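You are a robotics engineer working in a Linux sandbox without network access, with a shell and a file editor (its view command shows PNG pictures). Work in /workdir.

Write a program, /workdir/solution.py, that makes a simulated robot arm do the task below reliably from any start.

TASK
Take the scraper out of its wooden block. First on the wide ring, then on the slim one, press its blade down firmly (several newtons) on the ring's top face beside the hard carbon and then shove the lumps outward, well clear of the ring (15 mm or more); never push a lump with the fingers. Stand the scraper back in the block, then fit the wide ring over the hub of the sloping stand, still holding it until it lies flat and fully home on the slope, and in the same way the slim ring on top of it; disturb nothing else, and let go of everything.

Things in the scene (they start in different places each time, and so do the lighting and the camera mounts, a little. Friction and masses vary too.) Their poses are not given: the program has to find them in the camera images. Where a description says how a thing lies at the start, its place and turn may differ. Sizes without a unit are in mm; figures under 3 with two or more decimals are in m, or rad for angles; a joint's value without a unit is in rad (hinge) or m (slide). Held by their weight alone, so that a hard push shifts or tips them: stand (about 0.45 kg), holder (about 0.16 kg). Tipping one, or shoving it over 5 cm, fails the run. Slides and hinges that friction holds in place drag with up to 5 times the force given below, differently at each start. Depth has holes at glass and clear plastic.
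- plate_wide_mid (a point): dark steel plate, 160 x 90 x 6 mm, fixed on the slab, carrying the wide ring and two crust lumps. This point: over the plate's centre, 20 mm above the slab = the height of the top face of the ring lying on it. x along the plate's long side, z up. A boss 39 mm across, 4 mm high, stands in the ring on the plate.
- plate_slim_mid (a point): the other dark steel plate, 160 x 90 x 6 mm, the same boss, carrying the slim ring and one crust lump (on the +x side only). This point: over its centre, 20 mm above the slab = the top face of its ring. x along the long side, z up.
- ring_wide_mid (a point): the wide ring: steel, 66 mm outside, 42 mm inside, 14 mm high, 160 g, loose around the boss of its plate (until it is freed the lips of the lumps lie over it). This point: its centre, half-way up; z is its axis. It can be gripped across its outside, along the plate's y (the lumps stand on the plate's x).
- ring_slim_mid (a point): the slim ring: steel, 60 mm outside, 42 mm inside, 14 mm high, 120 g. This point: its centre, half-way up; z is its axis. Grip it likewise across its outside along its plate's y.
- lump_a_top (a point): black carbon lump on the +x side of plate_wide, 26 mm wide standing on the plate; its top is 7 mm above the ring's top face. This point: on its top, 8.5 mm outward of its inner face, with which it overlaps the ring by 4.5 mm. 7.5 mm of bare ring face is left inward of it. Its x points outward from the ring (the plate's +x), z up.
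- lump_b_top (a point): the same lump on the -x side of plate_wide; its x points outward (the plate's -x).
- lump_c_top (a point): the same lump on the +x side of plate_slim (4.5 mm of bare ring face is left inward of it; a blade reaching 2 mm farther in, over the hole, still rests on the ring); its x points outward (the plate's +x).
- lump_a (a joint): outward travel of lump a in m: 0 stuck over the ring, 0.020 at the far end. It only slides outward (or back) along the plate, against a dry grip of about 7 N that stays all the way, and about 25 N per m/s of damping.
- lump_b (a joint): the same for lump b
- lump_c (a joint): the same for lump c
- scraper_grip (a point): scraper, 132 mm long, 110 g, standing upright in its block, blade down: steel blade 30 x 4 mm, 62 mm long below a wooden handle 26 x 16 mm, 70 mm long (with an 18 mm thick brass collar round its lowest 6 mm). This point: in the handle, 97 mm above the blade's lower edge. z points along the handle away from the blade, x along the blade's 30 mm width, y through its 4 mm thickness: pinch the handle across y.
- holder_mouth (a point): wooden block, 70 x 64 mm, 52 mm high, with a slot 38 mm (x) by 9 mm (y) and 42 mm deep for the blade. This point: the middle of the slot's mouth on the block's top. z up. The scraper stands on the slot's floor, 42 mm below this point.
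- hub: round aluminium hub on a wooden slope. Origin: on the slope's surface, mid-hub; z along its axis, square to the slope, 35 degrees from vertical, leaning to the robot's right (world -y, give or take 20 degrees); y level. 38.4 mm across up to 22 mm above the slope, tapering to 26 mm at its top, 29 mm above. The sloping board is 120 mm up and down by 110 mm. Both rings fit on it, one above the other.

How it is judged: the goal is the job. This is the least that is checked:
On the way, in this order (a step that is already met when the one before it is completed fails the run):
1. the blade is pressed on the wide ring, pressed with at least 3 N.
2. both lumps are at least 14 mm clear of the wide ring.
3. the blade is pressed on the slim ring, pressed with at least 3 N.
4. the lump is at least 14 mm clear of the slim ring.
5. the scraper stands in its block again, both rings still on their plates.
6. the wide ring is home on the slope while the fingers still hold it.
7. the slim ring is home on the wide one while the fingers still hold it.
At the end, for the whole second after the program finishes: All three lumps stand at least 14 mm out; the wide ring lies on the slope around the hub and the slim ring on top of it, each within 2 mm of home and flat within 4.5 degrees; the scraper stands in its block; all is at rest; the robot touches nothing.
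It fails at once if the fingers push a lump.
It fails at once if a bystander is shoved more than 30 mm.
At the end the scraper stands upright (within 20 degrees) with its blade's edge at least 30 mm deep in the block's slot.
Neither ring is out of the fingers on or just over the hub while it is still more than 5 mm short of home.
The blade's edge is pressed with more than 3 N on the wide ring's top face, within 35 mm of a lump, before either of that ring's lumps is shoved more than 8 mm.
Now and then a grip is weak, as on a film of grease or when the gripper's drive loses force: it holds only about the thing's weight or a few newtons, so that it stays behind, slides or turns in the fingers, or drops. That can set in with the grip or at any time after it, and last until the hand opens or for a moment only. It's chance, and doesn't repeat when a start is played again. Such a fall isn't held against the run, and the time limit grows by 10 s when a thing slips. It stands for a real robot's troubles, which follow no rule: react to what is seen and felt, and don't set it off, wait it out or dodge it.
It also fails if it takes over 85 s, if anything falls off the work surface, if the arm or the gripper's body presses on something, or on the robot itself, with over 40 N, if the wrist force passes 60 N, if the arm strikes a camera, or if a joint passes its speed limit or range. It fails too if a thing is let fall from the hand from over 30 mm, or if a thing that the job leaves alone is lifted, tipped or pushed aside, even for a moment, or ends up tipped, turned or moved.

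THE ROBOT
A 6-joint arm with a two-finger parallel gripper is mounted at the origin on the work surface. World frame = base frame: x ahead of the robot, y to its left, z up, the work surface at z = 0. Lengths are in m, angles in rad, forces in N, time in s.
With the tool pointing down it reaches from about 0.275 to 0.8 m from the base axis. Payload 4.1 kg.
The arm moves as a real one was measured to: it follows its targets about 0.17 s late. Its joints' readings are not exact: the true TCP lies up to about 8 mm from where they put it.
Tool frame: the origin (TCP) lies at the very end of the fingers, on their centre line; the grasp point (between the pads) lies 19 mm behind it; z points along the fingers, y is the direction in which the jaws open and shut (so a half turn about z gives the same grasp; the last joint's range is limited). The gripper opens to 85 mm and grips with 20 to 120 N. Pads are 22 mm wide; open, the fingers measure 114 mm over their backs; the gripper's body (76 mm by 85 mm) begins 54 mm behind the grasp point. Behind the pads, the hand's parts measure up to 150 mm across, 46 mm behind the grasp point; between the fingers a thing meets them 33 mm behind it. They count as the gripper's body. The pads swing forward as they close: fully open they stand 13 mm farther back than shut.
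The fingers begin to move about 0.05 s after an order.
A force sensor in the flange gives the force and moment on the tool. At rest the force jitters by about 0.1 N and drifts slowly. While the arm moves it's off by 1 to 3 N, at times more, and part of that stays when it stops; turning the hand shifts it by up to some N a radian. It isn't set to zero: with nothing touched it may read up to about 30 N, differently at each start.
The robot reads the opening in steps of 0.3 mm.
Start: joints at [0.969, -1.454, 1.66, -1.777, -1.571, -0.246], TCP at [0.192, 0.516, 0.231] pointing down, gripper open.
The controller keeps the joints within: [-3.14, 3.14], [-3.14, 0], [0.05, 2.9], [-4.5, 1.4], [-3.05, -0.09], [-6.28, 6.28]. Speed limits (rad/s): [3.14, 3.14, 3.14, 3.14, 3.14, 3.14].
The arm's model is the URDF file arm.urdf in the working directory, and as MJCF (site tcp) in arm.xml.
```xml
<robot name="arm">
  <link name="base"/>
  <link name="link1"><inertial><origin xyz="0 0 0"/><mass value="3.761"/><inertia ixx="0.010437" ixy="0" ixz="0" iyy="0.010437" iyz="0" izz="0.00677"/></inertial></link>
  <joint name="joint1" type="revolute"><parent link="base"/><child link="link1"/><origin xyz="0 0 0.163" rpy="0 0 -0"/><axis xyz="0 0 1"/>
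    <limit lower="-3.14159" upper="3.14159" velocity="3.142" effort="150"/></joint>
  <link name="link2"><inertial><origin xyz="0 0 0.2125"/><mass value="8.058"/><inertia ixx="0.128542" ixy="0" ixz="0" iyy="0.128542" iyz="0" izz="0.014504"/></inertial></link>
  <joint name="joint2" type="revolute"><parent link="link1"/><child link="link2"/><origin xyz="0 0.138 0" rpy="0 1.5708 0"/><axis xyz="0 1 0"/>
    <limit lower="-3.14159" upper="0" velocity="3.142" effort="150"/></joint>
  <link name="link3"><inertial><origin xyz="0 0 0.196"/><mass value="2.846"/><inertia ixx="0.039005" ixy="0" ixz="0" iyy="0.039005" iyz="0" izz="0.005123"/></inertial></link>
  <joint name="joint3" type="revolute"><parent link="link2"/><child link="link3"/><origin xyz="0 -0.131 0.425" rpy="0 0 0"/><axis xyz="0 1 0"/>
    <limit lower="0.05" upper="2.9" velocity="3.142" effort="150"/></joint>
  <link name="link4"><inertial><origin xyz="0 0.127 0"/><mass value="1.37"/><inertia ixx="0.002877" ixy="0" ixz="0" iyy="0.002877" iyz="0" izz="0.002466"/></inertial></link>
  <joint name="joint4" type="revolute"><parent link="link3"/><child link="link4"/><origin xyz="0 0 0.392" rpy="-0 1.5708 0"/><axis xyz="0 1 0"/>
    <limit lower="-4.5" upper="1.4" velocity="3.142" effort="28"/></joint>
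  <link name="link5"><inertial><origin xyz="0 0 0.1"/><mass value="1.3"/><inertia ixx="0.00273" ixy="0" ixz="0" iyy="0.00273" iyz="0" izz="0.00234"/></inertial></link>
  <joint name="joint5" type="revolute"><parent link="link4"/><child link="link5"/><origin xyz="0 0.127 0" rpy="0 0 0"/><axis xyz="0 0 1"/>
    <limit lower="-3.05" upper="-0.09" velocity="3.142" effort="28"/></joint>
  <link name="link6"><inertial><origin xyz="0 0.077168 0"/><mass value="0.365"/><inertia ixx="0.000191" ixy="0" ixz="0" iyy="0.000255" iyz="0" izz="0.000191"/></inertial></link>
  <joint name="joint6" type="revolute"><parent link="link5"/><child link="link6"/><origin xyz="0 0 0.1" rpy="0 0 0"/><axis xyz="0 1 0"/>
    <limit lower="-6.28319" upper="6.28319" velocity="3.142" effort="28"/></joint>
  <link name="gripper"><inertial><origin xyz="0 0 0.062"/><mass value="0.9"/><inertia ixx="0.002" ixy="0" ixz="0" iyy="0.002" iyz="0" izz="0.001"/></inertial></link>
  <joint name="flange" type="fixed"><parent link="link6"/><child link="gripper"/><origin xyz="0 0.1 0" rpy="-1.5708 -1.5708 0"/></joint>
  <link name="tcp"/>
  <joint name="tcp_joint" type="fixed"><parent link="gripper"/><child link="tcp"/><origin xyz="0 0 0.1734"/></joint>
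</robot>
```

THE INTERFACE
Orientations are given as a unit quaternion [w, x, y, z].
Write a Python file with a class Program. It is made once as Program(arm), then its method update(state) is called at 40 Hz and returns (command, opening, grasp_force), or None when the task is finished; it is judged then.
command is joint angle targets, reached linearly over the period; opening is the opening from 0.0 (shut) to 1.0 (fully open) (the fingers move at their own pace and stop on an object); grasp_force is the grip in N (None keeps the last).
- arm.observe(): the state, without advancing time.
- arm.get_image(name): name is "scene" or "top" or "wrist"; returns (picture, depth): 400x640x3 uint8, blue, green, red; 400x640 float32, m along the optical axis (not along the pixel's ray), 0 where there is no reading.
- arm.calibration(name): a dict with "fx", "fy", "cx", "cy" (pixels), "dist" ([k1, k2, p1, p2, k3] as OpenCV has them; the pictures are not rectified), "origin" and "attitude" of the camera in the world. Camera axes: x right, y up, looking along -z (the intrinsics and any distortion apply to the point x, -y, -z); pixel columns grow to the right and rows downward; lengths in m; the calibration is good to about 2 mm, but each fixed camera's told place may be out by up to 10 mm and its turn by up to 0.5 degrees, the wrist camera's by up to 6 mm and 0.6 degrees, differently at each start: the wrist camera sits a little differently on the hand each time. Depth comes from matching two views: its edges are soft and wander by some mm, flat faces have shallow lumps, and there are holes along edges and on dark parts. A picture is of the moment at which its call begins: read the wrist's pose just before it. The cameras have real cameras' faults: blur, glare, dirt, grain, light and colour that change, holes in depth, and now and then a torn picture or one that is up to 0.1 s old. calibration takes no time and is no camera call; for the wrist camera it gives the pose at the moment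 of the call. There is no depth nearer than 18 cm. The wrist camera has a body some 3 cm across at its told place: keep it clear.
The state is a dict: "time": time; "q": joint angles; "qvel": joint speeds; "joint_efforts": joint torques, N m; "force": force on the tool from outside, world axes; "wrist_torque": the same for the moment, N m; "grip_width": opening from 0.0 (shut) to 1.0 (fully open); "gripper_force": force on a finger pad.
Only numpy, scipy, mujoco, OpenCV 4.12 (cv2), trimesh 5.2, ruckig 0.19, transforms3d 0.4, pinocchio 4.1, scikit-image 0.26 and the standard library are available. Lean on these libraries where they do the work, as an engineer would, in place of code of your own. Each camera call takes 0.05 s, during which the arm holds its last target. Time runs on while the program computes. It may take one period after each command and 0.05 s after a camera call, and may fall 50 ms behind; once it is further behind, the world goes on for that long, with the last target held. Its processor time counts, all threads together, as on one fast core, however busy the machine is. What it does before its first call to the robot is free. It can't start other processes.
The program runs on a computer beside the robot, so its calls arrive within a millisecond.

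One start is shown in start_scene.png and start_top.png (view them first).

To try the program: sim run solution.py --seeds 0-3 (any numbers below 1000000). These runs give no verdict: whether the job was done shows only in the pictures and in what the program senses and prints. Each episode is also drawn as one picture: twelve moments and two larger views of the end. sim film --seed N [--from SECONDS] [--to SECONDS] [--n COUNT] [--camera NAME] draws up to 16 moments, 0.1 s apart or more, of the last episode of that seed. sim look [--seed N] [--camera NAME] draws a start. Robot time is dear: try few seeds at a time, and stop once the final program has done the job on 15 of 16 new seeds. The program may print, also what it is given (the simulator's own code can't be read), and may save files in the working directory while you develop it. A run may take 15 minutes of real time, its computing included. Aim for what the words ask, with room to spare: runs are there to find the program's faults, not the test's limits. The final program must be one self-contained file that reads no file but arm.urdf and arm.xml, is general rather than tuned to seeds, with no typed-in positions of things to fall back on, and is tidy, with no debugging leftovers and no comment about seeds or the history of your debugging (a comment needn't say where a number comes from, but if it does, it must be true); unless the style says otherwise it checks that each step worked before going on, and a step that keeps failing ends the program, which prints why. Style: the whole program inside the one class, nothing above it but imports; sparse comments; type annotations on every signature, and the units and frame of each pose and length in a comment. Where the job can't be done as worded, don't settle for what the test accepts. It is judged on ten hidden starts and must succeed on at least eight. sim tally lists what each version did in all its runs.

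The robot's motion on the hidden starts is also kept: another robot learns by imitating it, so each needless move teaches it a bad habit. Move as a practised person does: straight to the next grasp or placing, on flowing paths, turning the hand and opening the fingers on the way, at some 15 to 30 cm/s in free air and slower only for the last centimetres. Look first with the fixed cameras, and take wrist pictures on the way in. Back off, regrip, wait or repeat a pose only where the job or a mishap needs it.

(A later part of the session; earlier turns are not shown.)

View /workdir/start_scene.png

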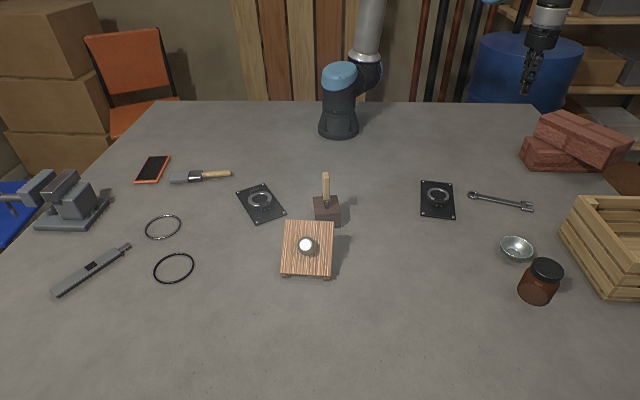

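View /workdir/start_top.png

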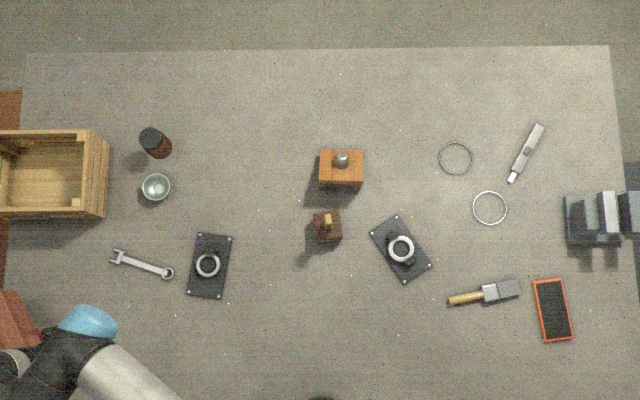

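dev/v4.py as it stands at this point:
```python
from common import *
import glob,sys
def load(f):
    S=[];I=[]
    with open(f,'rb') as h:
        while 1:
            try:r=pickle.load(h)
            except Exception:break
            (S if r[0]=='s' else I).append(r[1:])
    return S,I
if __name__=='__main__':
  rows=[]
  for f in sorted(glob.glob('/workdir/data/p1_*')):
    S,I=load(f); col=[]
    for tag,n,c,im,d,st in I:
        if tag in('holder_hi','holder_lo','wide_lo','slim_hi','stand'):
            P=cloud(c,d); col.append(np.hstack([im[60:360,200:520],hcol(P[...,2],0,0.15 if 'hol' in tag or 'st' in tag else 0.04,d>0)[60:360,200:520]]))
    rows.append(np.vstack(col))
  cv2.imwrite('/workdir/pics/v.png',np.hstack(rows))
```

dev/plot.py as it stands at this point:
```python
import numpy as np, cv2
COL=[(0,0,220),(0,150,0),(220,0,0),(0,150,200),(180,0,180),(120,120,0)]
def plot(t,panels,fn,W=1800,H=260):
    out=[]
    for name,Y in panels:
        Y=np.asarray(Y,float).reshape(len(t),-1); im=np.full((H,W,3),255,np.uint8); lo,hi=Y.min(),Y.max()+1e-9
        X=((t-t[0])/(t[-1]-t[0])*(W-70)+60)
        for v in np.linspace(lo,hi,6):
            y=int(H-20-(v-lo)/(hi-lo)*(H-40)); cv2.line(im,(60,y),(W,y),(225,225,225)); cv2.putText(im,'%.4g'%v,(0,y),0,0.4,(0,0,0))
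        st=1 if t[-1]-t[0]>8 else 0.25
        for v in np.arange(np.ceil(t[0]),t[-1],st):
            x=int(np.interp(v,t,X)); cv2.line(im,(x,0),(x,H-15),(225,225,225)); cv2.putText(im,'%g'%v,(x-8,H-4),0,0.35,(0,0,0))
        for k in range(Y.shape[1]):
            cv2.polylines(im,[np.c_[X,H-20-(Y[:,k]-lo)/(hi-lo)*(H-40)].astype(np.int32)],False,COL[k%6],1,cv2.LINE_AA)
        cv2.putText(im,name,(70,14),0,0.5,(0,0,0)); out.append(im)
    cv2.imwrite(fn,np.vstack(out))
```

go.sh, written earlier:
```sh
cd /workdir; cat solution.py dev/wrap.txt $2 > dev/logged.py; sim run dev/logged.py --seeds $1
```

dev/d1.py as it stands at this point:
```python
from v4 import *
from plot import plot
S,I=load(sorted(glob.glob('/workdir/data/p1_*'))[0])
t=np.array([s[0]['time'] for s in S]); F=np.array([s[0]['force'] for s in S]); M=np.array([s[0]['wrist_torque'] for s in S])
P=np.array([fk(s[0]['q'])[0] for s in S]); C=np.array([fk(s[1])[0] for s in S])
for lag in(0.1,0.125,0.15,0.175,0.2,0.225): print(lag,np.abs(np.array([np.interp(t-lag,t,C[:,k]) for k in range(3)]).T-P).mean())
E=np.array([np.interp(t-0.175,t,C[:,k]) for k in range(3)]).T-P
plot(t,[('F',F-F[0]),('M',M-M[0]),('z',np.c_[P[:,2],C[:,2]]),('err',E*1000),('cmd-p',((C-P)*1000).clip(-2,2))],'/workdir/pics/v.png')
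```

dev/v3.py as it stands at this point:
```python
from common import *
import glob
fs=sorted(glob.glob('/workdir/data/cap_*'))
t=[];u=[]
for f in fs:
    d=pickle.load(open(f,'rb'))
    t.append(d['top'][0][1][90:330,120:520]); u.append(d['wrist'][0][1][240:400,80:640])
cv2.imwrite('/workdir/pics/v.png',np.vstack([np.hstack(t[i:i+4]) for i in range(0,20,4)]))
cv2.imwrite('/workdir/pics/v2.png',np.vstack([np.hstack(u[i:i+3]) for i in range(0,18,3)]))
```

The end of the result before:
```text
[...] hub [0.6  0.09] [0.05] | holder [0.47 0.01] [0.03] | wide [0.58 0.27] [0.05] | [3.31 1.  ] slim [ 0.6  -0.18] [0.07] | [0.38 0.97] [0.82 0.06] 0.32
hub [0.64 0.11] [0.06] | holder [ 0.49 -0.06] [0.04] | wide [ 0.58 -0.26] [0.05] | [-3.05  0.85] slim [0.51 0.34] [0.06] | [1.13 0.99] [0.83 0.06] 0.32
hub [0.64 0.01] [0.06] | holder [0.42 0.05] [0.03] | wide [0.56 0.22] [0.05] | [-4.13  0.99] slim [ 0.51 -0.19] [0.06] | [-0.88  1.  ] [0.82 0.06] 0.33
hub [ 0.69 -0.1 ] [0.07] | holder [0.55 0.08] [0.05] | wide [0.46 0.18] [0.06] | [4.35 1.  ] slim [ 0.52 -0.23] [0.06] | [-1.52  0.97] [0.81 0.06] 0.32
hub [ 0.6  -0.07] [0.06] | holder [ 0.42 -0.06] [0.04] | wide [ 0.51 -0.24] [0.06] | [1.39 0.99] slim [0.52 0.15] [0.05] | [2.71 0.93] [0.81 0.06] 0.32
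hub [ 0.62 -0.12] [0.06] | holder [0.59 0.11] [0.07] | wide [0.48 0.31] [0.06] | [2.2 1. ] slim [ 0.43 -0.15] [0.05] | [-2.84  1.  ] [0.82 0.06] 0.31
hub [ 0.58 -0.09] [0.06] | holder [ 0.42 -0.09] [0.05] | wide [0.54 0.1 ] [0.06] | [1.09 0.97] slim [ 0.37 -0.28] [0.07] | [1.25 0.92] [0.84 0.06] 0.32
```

```bash
cd /workdir; time bash dev/go.sh 0
```

```text
seed 0: stopped at 27.90 s: the force at the wrist passed 60 N (27.9 s, 0.31 s of it while the program computed)
  peaks (forces smoothed over 0.04 s; joint_speed as a share of its limit): {'wrist_N': 60.61, 'joint_speed': 0.48}
  printed:
    tag 15182
    0.00 hub [ 0.68 -0.  ] 0.067
    0.00 holder [ 0.46 -0.04] 0.026
    0.00 wide [0.48 0.26] 0.038
    0.00 wide [[ 1.    0.02  0.   -0.  ]
     [-0.02  1.    0.    0.  ]] 1.0
    0.00 slim [ 0.49 -0.16] 0.043
    0.00 slim [[ 1.  0.  0. -0.]
     [-0.  1.  0.  0.]] 0.93
    0.00 mount [ 3.03 -2.65  2.08] 0.649
    3.36 holder [458.19 -35.6    0.13] 5.548 0.716
    3.51 holder [458.32 -35.42   0.13] 5.482 0.776
    4.71 closed 0.015 116.664
    6.93 wide plate [467.97 258.28   0.29] 6.057 0.861
    7.08 wide plate [467.94 258.4    0.28] 6.064 0.878
    7.93 touch [-0.08 -0.03  1.32] [ 0.   0.  -1.2]
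    8.53 pressed [-0.07 -0.7   6.71 -0.04 -0.   -0.  ] [0.34 0.08 1.43]
    10.38 shoved -2.799 23.025 [12.88 12.67 12.89 12.77 12.49 12.64 12.73 12.84]
    11.56 touch [0.31 0.05 1.34] [ 0.  0. -0.]
    12.16 pressed [ 0.62  0.32  7.88 -0.09  0.12  0.  ] [0.35 0.09 1.32]
    14.03 shoved -2.836 24.365 [14.07 14.07 14.09 14.05 14.12 13.92 13.59 13.54]
    16.93 slim plate [ 481.69 -154.73    0.22] 24.625 0.896
    17.08 slim plate [ 481.78 -154.61    0.25] 24.659 0.887
    17.93 touch [-0.1   0.04  1.32] [ 0.   0.  -1.2]
    18.53 pressed [ 0.18 -0.43  6.9  -0.04 -0.12 -0.  ] [ 0.26 -0.14  1.39]
    20.33 shoved -2.668 23.573 [13.38 13.3  13.08 12.62 12.49 12.65 12.9  13.02]
    23.13 holder [458.29 -35.52   0.11] 5.68 0.836
    23.28 holder [458.32 -35.4    0.1 ] 6.467 0.784
    26.76 wide ring [470.   256.96  20.55] 6.064 0.906
    26.91 wide ring [469.93 256.91  20.46] 6.064 0.875
seed 0 drawn, picture: /workdir/pics/film_24_0.png
1 run

real	0m36.046s
user	0m0.024s
sys	0m0.010s
```

```bash
cd /workdir/dev; cat > d2.py <<'E'
from v4 import *
from plot import plot
S,I=load('/workdir/data/r_%s.pkl'%sys.argv[1]); a,b=map(float,sys.argv[2:4])
S=[s for s in S if a<=s[0]['time']<=b]
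t=np.array([s[0]['time'] for s in S]); F=np.array([s[0]['force'] for s in S]); M=np.array([s[0]['wrist_torque'] for s in S])
P=np.array([fk(s[0]['q'])[0] for s in S]); C=np.array([fk(s[1])[0] for s in S])
V=np.linalg.norm(np.gradient(P,t,axis=0),axis=1)
plot(t,[('F',F-F[0]),('M',M-M[0]),('z',np.c_[P[:,2],C[:,2]]*1000),('xy',(np.c_[P[:,:2],C[:,:2]]-np.r_[P[0,:2],P[0,:2]])*1000),('speed',V),('w',[[s[0]['grip_width']*85,s[0]['gripper_force']/2] for s in S])],'/workdir/pics/v.png',H=200)
E
cat > d3.py <<'E'
from v4 import *
S,I=load('/workdir/data/r_%s.pkl'%sys.argv[1]); a,b=map(float,sys.argv[2:4]); o=[]
for t,n,c,im,d,st in I:
    if a<=t<=b and n=='wrist':
        P=cloud(c,d); x=np.hstack([im[60:400,200:500],hcol(P[...,2],0,0.08,d>0)[60:400,200:500]]); cv2.putText(x,'%.2f'%t,(5,20),0,0.6,(0,255,255),2); o.append(x)
o=o[:12]
while len(o)%3: o.append(o[0]*0)
cv2.imwrite('/workdir/pics/v2.png',np.vstack([np.hstack(o[i:i+3]) for i in range(0,len(o),3)]))
E
python3 d2.py 15182 0 28; python3 d3.py 15182 7 28
```

View /workdir/pics/v.png

View /workdir/pics/v2.png

View /workdir/pics/film_24_0.png

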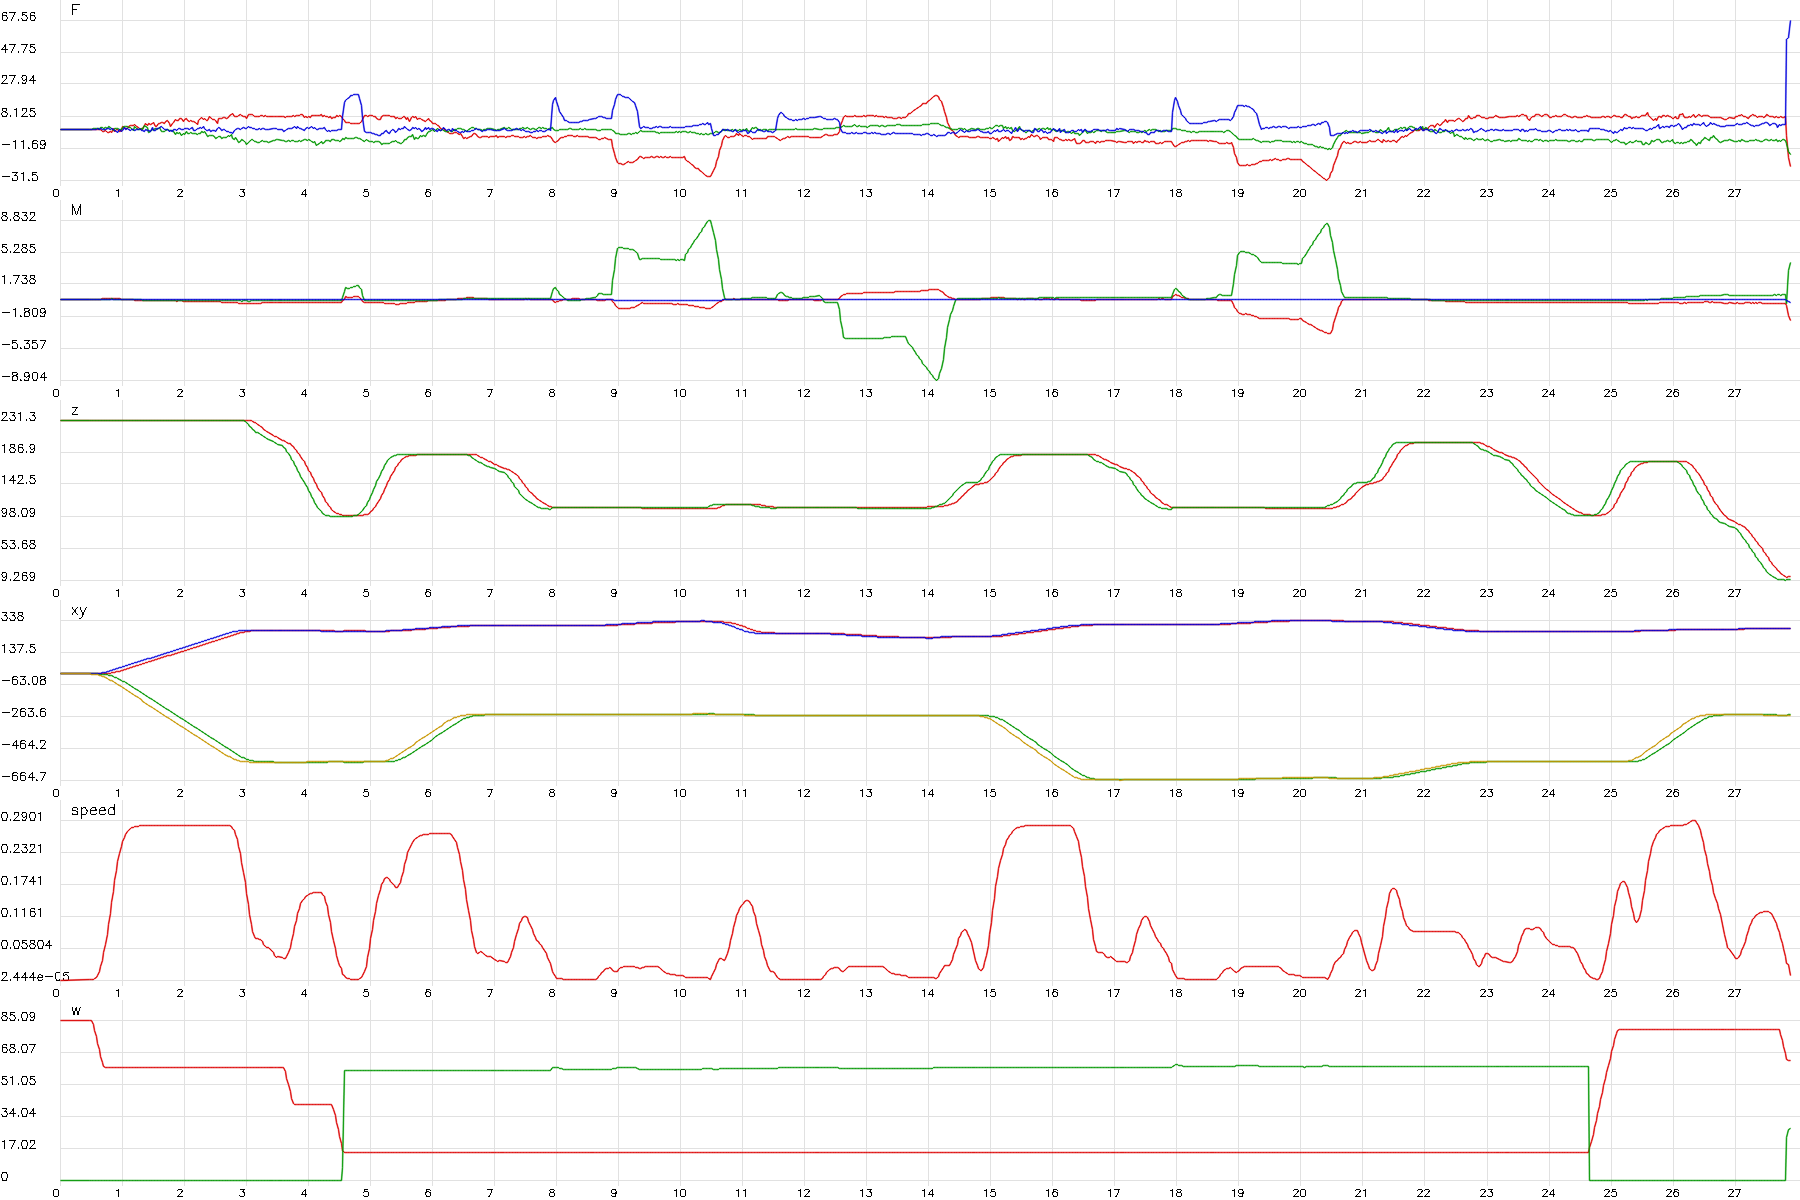

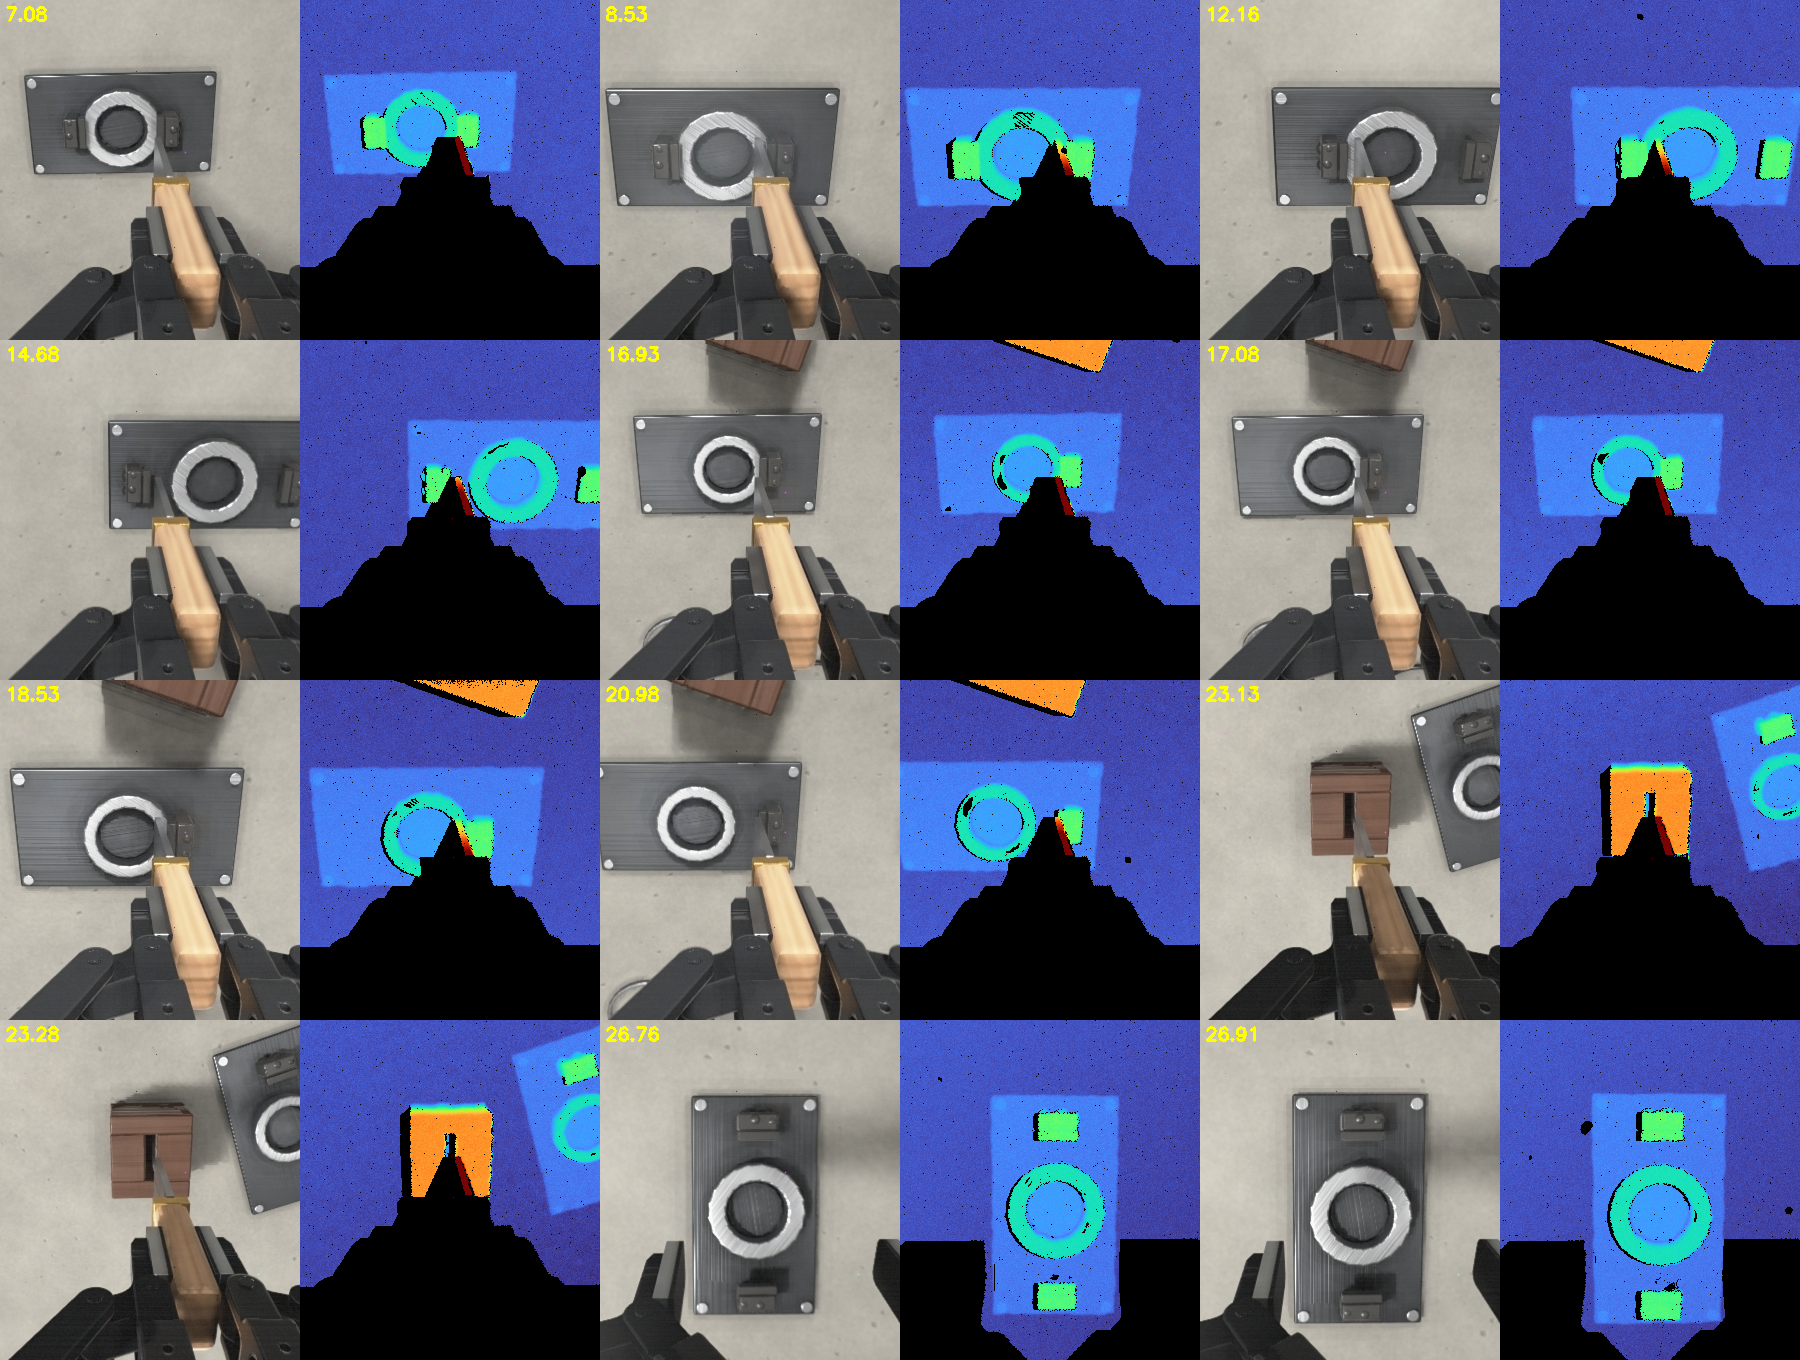

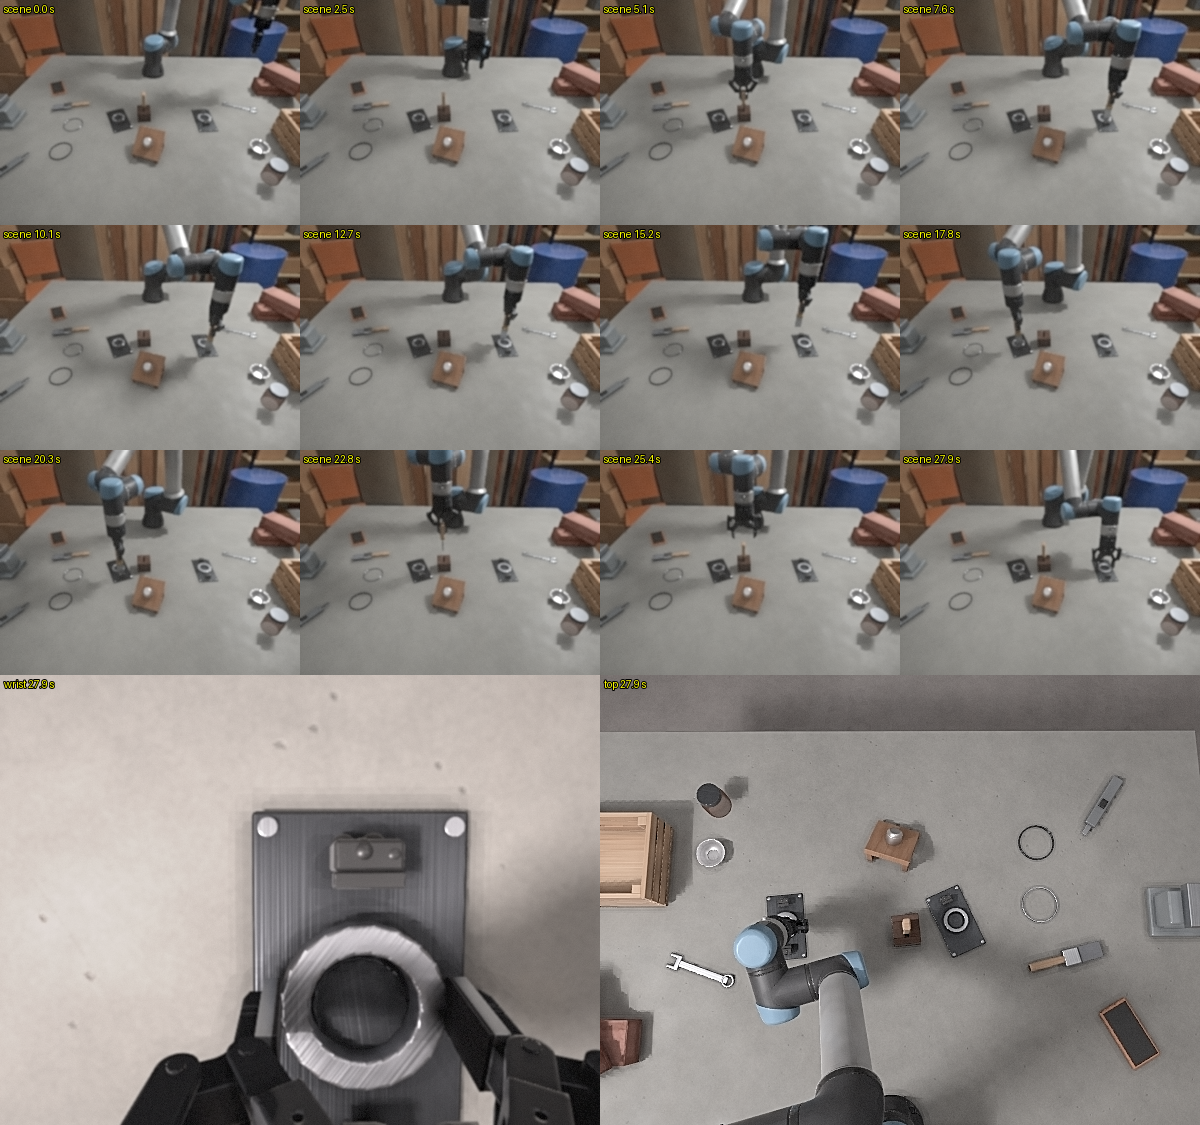

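```bash
cd /workdir/dev; cat > d4.py <<'E'
from v4 import *
np.set_printoptions(precision=2,suppress=True,linewidth=200)
S,I=load('/workdir/data/r_%s.pkl'%sys.argv[1]); a,b=map(float,sys.argv[2:4])
S=[s for s in S if a<=s[0]['time']<=b][::int(sys.argv[4]) if len(sys.argv)>4 else 1]; F0=S[0][0]['force'];M0=S[0][0]['wrist_torque']; P0=fk(S[0][0]['q'])[0]*[1,1,0]
for s in S: print('%.3f'%s[0]['time'],(fk(s[0]['q'])[0]-P0)*1000,(fk(s[1])[0]-P0)*1000,s[0]['force']-F0,s[0]['wrist_torque']-M0,'%.1f %.1f %.0f'%(s[0]['grip_width']*85,s[2]*85,s[0]['gripper_force']))
E
python3 d4.py 15182 27.6 28; echo; python3 d4.py 15182 7.8 8.5;echo; python3 d4.py 15182 8.5 10.9 2
```

```text
27.608 [ 0.    0.   30.89] [ 0.4  -0.32 13.45] [0. 0. 0.] [0. 0. 0.] 80.0 80.0 0
27.633 [ 0.07 -0.06 28.05] [ 0.42 -0.32 12.18] [-0.83  0.06  0.23] [-0.    0.01 -0.01] 80.0 80.0 0
27.658 [ 0.14 -0.12 25.38] [ 0.42 -0.32 11.12] [-0.21  0.31 -0.6 ] [-0. -0. -0.] 80.0 0.0 0
27.683 [ 0.18 -0.17 22.91] [ 0.43 -0.32 10.3 ] [-0.75 -0.78 -2.19] [-0.    0.01 -0.01] 80.0 0.0 0
27.708 [ 0.23 -0.22 20.66] [ 0.43 -0.32  9.74] [-0.79 -0.09 -0.31] [-0.01  0.   -0.01] 80.0 0.0 0
27.733 [ 0.25 -0.25 18.63] [ 0.44 -0.32  9.42] [-0.29 -0.57 -1.29] [-0.01 -0.01 -0.01] 77.6 0.0 0
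27.758 [ 0.27 -0.28 16.82] [ 0.44 -0.32  9.29] [-0.55  0.2  -0.46] [-0.01  0.01 -0.  ] 74.4 0.0 0
27.783 [ 0.32 -0.3  15.28] [ 0.44 -0.32  9.27] [-0.59  0.5  -0.28] [ 0.01  0.   -0.  ] 71.0 0.0 0
27.808 [ 0.35 -0.3  13.96] [ 0.44 -0.32  9.27] [ 0.04 -0.08 -0.29] [-0.    0.01 -0.01] 67.5 0.0 0
27.833 [ 0.64 -0.26 13.17] [ 0.44 -0.32  9.27] [-11.82  -2.05  52.33] [-0.3  -0.91 -0.09] 64.0 0.0 45
27.858 [ 1.82  0.05 13.76] [ 0.44 -0.32  9.27] [-25.29  -6.84  53.53] [-1.42  2.72 -0.26] 63.5 0.0 54
27.883 [ 1.96  0.1  13.61] [ 0.44 -0.32  9.27] [-31.37  -8.78  64.26] [-1.92  3.58 -0.37] 63.5 0.0 54

7.808 [  0.    0.  114.8] [  0.1    0.08 108.35] [0. 0. 0.] [0. 0. 0.] 14.7 0.0 117
7.833 [ -0.01   0.01 113.54] [  0.1    0.08 108.15] [-0.47 -0.07  0.67] [0.   0.01 0.  ] 14.7 0.0 117
7.858 [ -0.01   0.02 112.44] [  0.1    0.08 107.95] [ 0.06 -0.43  1.16] [-0.01 -0.   -0.  ] 14.7 0.0 117
7.883 [  0.02   0.03 111.53] [  0.1    0.08 107.74] [-0.39 -0.25  1.21] [ 0.    0.01 -0.01] 14.7 0.0 117
7.908 [ -0.01   0.04 110.72] [  0.1    0.08 107.54] [-0.54  0.34  0.89] [-0.  0. -0.] 14.7 0.0 117
7.933 [  0.01   0.05 110.07] [  0.09   0.07 109.66] [-2.16  0.48 16.66] [-0.07  0.74 -0.  ] 14.7 0.0 119
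7.958 [  0.29   0.13 109.97] [  0.09   0.07 109.71] [-3.47 -0.77 19.33] [-0.26  1.08 -0.01] 14.7 0.0 119
7.983 [  0.53   0.2  109.95] [  0.09   0.07 109.76] [-3.97 -1.38 20.97] [-0.32  1.19 -0.01] 14.7 0.0 120
8.008 [  0.64   0.23 109.99] [  0.09   0.07 109.81] [-3.45 -1.31 18.42] [-0.3   1.02 -0.  ] 14.7 0.0 120
8.033 [  0.63   0.22 110.04] [  0.09   0.07 109.84] [-2.94 -1.31 15.13] [-0.26  0.8  -0.01] 14.7 0.0 119
8.058 [  0.6    0.21 110.09] [  0.09   0.07 109.86] [-1.71 -0.8  12.24] [-0.19  0.48 -0.01] 14.7 0.0 119
8.083 [  0.56   0.2  110.13] [  0.08   0.07 109.87] [-1.08 -0.6  10.35] [-0.13  0.29 -0.  ] 14.7 0.0 118
8.108 [  0.52   0.19 110.15] [  0.08   0.07 109.87] [-0.62 -0.59  8.71] [-0.09  0.12 -0.01] 14.7 0.0 118
8.133 [  0.48   0.17 110.16] [  0.09   0.07 109.86] [-0.29 -0.55  7.15] [-0.06 -0.   -0.01] 14.7 0.0 118
8.158 [  0.46   0.16 110.18] [  0.09   0.07 109.85] [-0.19 -0.43  6.62] [-0.03 -0.11 -0.01] 14.7 0.0 118
8.183 [  0.45   0.15 110.19] [  0.09   0.07 109.83] [ 0.13 -0.4   6.03] [-0.   -0.19 -0.01] 14.7 0.0 118
8.208 [  0.45   0.15 110.21] [  0.09   0.07 109.82] [ 0.05 -0.16  5.9 ] [ 0.01 -0.23 -0.  ] 14.7 0.0 118
8.233 [  0.45   0.15 110.21] [  0.09   0.07 109.8 ] [ 0.29 -0.23  5.85] [ 0.01 -0.23 -0.  ] 14.7 0.0 118
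8.258 [  0.43   0.14 110.21] [  0.09   0.07 109.78] [ 0.5  -0.31  5.75] [ 0.02 -0.22 -0.01] 14.7 0.0 118
8.283 [  0.41   0.14 110.21] [  0.09   0.07 109.76] [ 0.03 -0.31  5.48] [ 0.02 -0.22  0.  ] 14.7 0.0 118
8.308 [  0.41   0.14 110.2 ] [  0.09   0.07 109.74] [ 0.03 -0.36  5.75] [ 0.01 -0.23 -0.  ] 14.7 0.0 118
8.333 [  0.41   0.14 110.2 ] [  0.09   0.07 109.72] [ 0.23 -0.62  5.59] [ 0.02 -0.22 -0.  ] 14.7 0.0 118
8.358 [  0.41   0.13 110.2 ] [  0.09   0.07 109.7 ] [ 0.04 -0.5   5.87] [ 0.01 -0.21 -0.  ] 14.7 0.0 118
8.383 [  0.41   0.14 110.2 ] [  0.09   0.07 109.68] [-0.12 -0.12  6.06] [ 0.01 -0.18 -0.01] 14.7 0.0 118
8.408 [  0.41   0.14 110.19] [  0.09   0.07 109.66] [-0.23 -0.47  6.34] [-0.   -0.16 -0.01] 14.7 0.0 118
8.433 [  0.42   0.14 110.19] [  0.09   0.07 109.65] [-0.3  -0.53  6.58] [-0.01 -0.12 -0.01] 14.7 0.0 118
8.458 [  0.41   0.14 110.18] [  0.09   0.07 109.63] [-0.18 -0.25  6.83] [-0.02 -0.08 -0.01] 14.7 0.0 118
8.483 [  0.42   0.15 110.19] [  0.09   0.07 109.62] [-0.32 -0.4   7.07] [-0.02 -0.06 -0.  ] 14.7 0.0 118

8.508 [  0.     0.   110.19] [ -0.33  -0.08 109.61] [0. 0. 0.] [0. 0. 0.] 14.7 0.0 118
8.608 [  0.01   0.   110.17] [  0.91   0.05 109.61] [-0.42 -0.32  1.02] [-0.03  0.11 -0.  ] 14.7 0.0 118
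8.658 [  0.06  -0.   110.16] [  2.15   0.18 109.62] [-1.28 -0.65  1.34] [-0.08  0.39  0.  ] 14.7 0.0 118
8.708 [  0.41   0.01 110.15] [  3.4    0.32 109.63] [-1.62 -0.91  2.35] [-0.11  0.55 -0.  ] 14.7 0.0 118
8.758 [  1.09   0.11 110.17] [  4.64   0.45 109.63] [-0.86 -0.01  1.81] [-0.09  0.52 -0.  ] 14.7 0.0 118
8.808 [  2.01   0.23 110.16] [  5.88   0.58 109.64] [-1.33 -0.3   1.28] [-0.07  0.5  -0.  ] 14.7 0.0 118
8.858 [  3.09   0.35 110.17] [  7.12   0.71 109.65] [-1.85 -0.29  1.  ] [-0.06  0.5   0.  ] 14.7 0.0 118
8.908 [  4.15   0.47 110.15] [  8.36   0.84 109.65] [-5.95 -1.18  5.93] [-0.25  2.05 -0.04] 14.7 0.0 118
8.958 [  4.91   0.6  110.12] [  9.61   0.97 109.66] [-12.8   -2.61  12.53] [-0.71  4.44 -0.07] 14.7 0.0 119
9.008 [  5.7    0.74 110.11] [ 10.85   1.1  109.67] [-16.27  -2.98  15.75] [-0.96  5.65 -0.08] 14.7 0.0 120
9.058 [  6.8    0.87 110.14] [ 12.09   1.23 109.67] [-16.91  -3.31  14.59] [-1.    5.64 -0.09] 14.7 0.0 120
9.108 [  7.99   1.   110.14] [ 13.33   1.36 109.68] [-16.56  -3.33  14.06] [-1.    5.58 -0.09] 14.7 0.0 120
9.158 [  9.2    1.13 110.12] [ 14.57   1.5  109.69] [-15.55  -2.75  13.89] [-0.98  5.54 -0.09] 14.7 0.0 120
9.208 [ 10.42   1.26 110.1 ] [ 15.82   1.63 109.69] [-16.13  -3.47  12.27] [-0.93  5.47 -0.09] 14.7 0.0 120
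9.258 [ 11.62   1.39 110.03] [ 17.06   1.76 109.7 ] [-15.33  -2.61  11.06] [-0.84  5.35 -0.1 ] 14.7 0.0 119
9.308 [ 12.77   1.52 109.88] [ 18.3    1.89 109.71] [-14.34  -2.53   5.55] [-0.67  5.01 -0.09] 14.7 0.0 119
9.358 [ 13.72   1.59 109.36] [ 19.54   2.02 109.71] [-12.38  -0.88  -4.93] [-0.4   4.36 -0.1 ] 14.7 0.0 118
9.408 [ 14.74   1.69 108.94] [ 20.78   2.15 109.72] [-13.23  -1.37  -4.14] [-0.41  4.43 -0.09] 14.7 0.0 118
9.458 [ 15.94   1.8  108.81] [ 22.03   2.28 109.73] [-13.06  -1.74  -4.33] [-0.43  4.43 -0.1 ] 14.7 0.0 118
9.508 [ 17.17   1.94 108.78] [ 23.27   2.41 109.73] [-13.01  -1.43  -4.94] [-0.45  4.43 -0.09] 14.7 0.0 118
9.558 [ 18.42   2.06 108.77] [ 24.51   2.55 109.74] [-12.57  -1.56  -4.56] [-0.46  4.44 -0.09] 14.7 0.0 118
9.608 [ 19.67   2.19 108.79] [ 24.91   2.59 109.74] [-12.26  -2.06  -3.69] [-0.48  4.44 -0.09] 14.7 0.0 118
9.658 [ 20.88   2.31 108.8 ] [ 25.3    2.63 109.74] [-12.52  -2.48  -4.09] [-0.49  4.4  -0.09] 14.7 0.0 118
9.708 [ 21.88   2.41 108.81] [ 25.7    2.67 109.75] [-12.8   -1.97  -4.79] [-0.49  4.36 -0.08] 14.7 0.0 118
9.758 [ 22.65   2.48 108.81] [ 26.1    2.71 109.75] [-12.41  -2.12  -4.38] [-0.5   4.32 -0.08] 14.7 0.0 118
9.808 [ 23.26   2.55 108.81] [ 26.5    2.75 109.75] [-12.62  -2.2   -4.43] [-0.51  4.3  -0.08] 14.7 0.0 118
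9.858 [ 23.78   2.6  108.82] [ 26.89   2.8  109.75] [-12.9   -1.94  -4.46] [-0.5   4.29 -0.08] 14.7 0.0 118
9.908 [ 24.25   2.65 108.82] [ 27.29   2.84 109.75] [-12.69  -1.88  -4.42] [-0.51  4.29 -0.09] 14.7 0.0 118
9.958 [ 24.69   2.69 108.83] [ 27.69   2.88 109.76] [-12.62  -2.12  -4.29] [-0.51  4.29 -0.08] 14.7 0.0 118
10.008 [ 25.1    2.74 108.83] [ 28.09   2.92 109.76] [-12.83  -1.91  -4.55] [-0.51  4.3  -0.08] 14.7 0.0 118
10.058 [ 25.51   2.78 108.84] [ 28.48   2.96 109.76] [-12.24  -1.31  -4.3 ] [-0.51  4.28 -0.09] 14.7 0.0 118
10.108 [ 25.75   2.82 108.75] [ 28.88   3.01 109.76] [-15.18  -1.98  -3.72] [-0.59  5.16 -0.1 ] 14.7 0.0 117
10.158 [ 25.97   2.86 108.67] [ 29.28   3.05 109.77] [-16.38  -1.75  -3.67] [-0.66  5.66 -0.11] 14.7 0.0 117
10.208 [ 26.18   2.89 108.55] [ 29.68   3.09 109.77] [-18.06  -2.17  -3.52] [-0.73  6.19 -0.1 ] 14.7 0.0 118
10.258 [ 26.41   2.94 108.47] [ 30.07   3.13 109.77] [-19.84  -2.49  -3.02] [-0.8   6.72 -0.12] 14.7 0.0 118
10.308 [ 26.63   2.98 108.37] [ 30.47   3.17 109.77] [-20.8   -3.18  -2.98] [-0.86  7.22 -0.12] 14.7 0.0 118
10.358 [ 26.85   3.02 108.28] [ 30.87   3.22 109.77] [-22.27  -3.41  -2.32] [-0.92  7.74 -0.13] 14.7 0.0 118
10.408 [ 27.08   3.06 108.18] [ 30.46   3.17 110.03] [-24.03  -2.93  -2.43] [-0.97  8.22 -0.13] 14.7 0.0 118
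10.458 [ 27.27   3.11 108.1 ] [ 28.43   2.96 111.29] [-24.68  -3.1   -2.66] [-1.01  8.62 -0.13] 14.7 0.0 118
10.508 [ 27.25   3.11 108.14] [ 25.36   2.63 113.2 ] [-23.42  -2.83  -4.88] [-0.95  8.2  -0.13] 14.7 0.0 118
10.558 [ 26.67   3.07 108.41] [ 23.11   2.39 114.48] [-18.44  -1.79  -9.48] [-0.56  6.45 -0.11] 14.7 0.0 118
10.608 [ 25.81   2.9  109.55] [ 21.5    2.22 114.74] [-12.16  -1.97  -8.62] [-0.36  4.32 -0.09] 14.7 0.0 118
10.658 [ 24.81   2.73 111.2 ] [ 18.69   1.92 114.73] [-5.25 -1.71 -6.88] [-0.18  2.18 -0.06] 14.7 0.0 118
10.708 [ 23.81   2.57 112.76] [ 14.05   1.43 114.71] [-0.05 -0.64 -6.02] [ 0.02  0.14 -0.  ] 14.7 0.0 118
10.758 [ 22.18   2.34 113.79] [  7.78   0.77 114.69] [-0.18 -0.78 -5.58] [ 0.04 -0.05  0.  ] 14.7 0.0 118
10.808 [ 19.22   1.98 114.21] [  0.52   0.01 114.67] [ 0.2  -1.05 -6.31] [ 0.03 -0.08 -0.  ] 14.7 0.0 118
10.858 [ 15.05   1.52 114.38] [ -6.93  -0.78 114.64] [ 0.19 -0.66 -6.72] [ 0.05 -0.08  0.  ] 14.7 0.0 118
```

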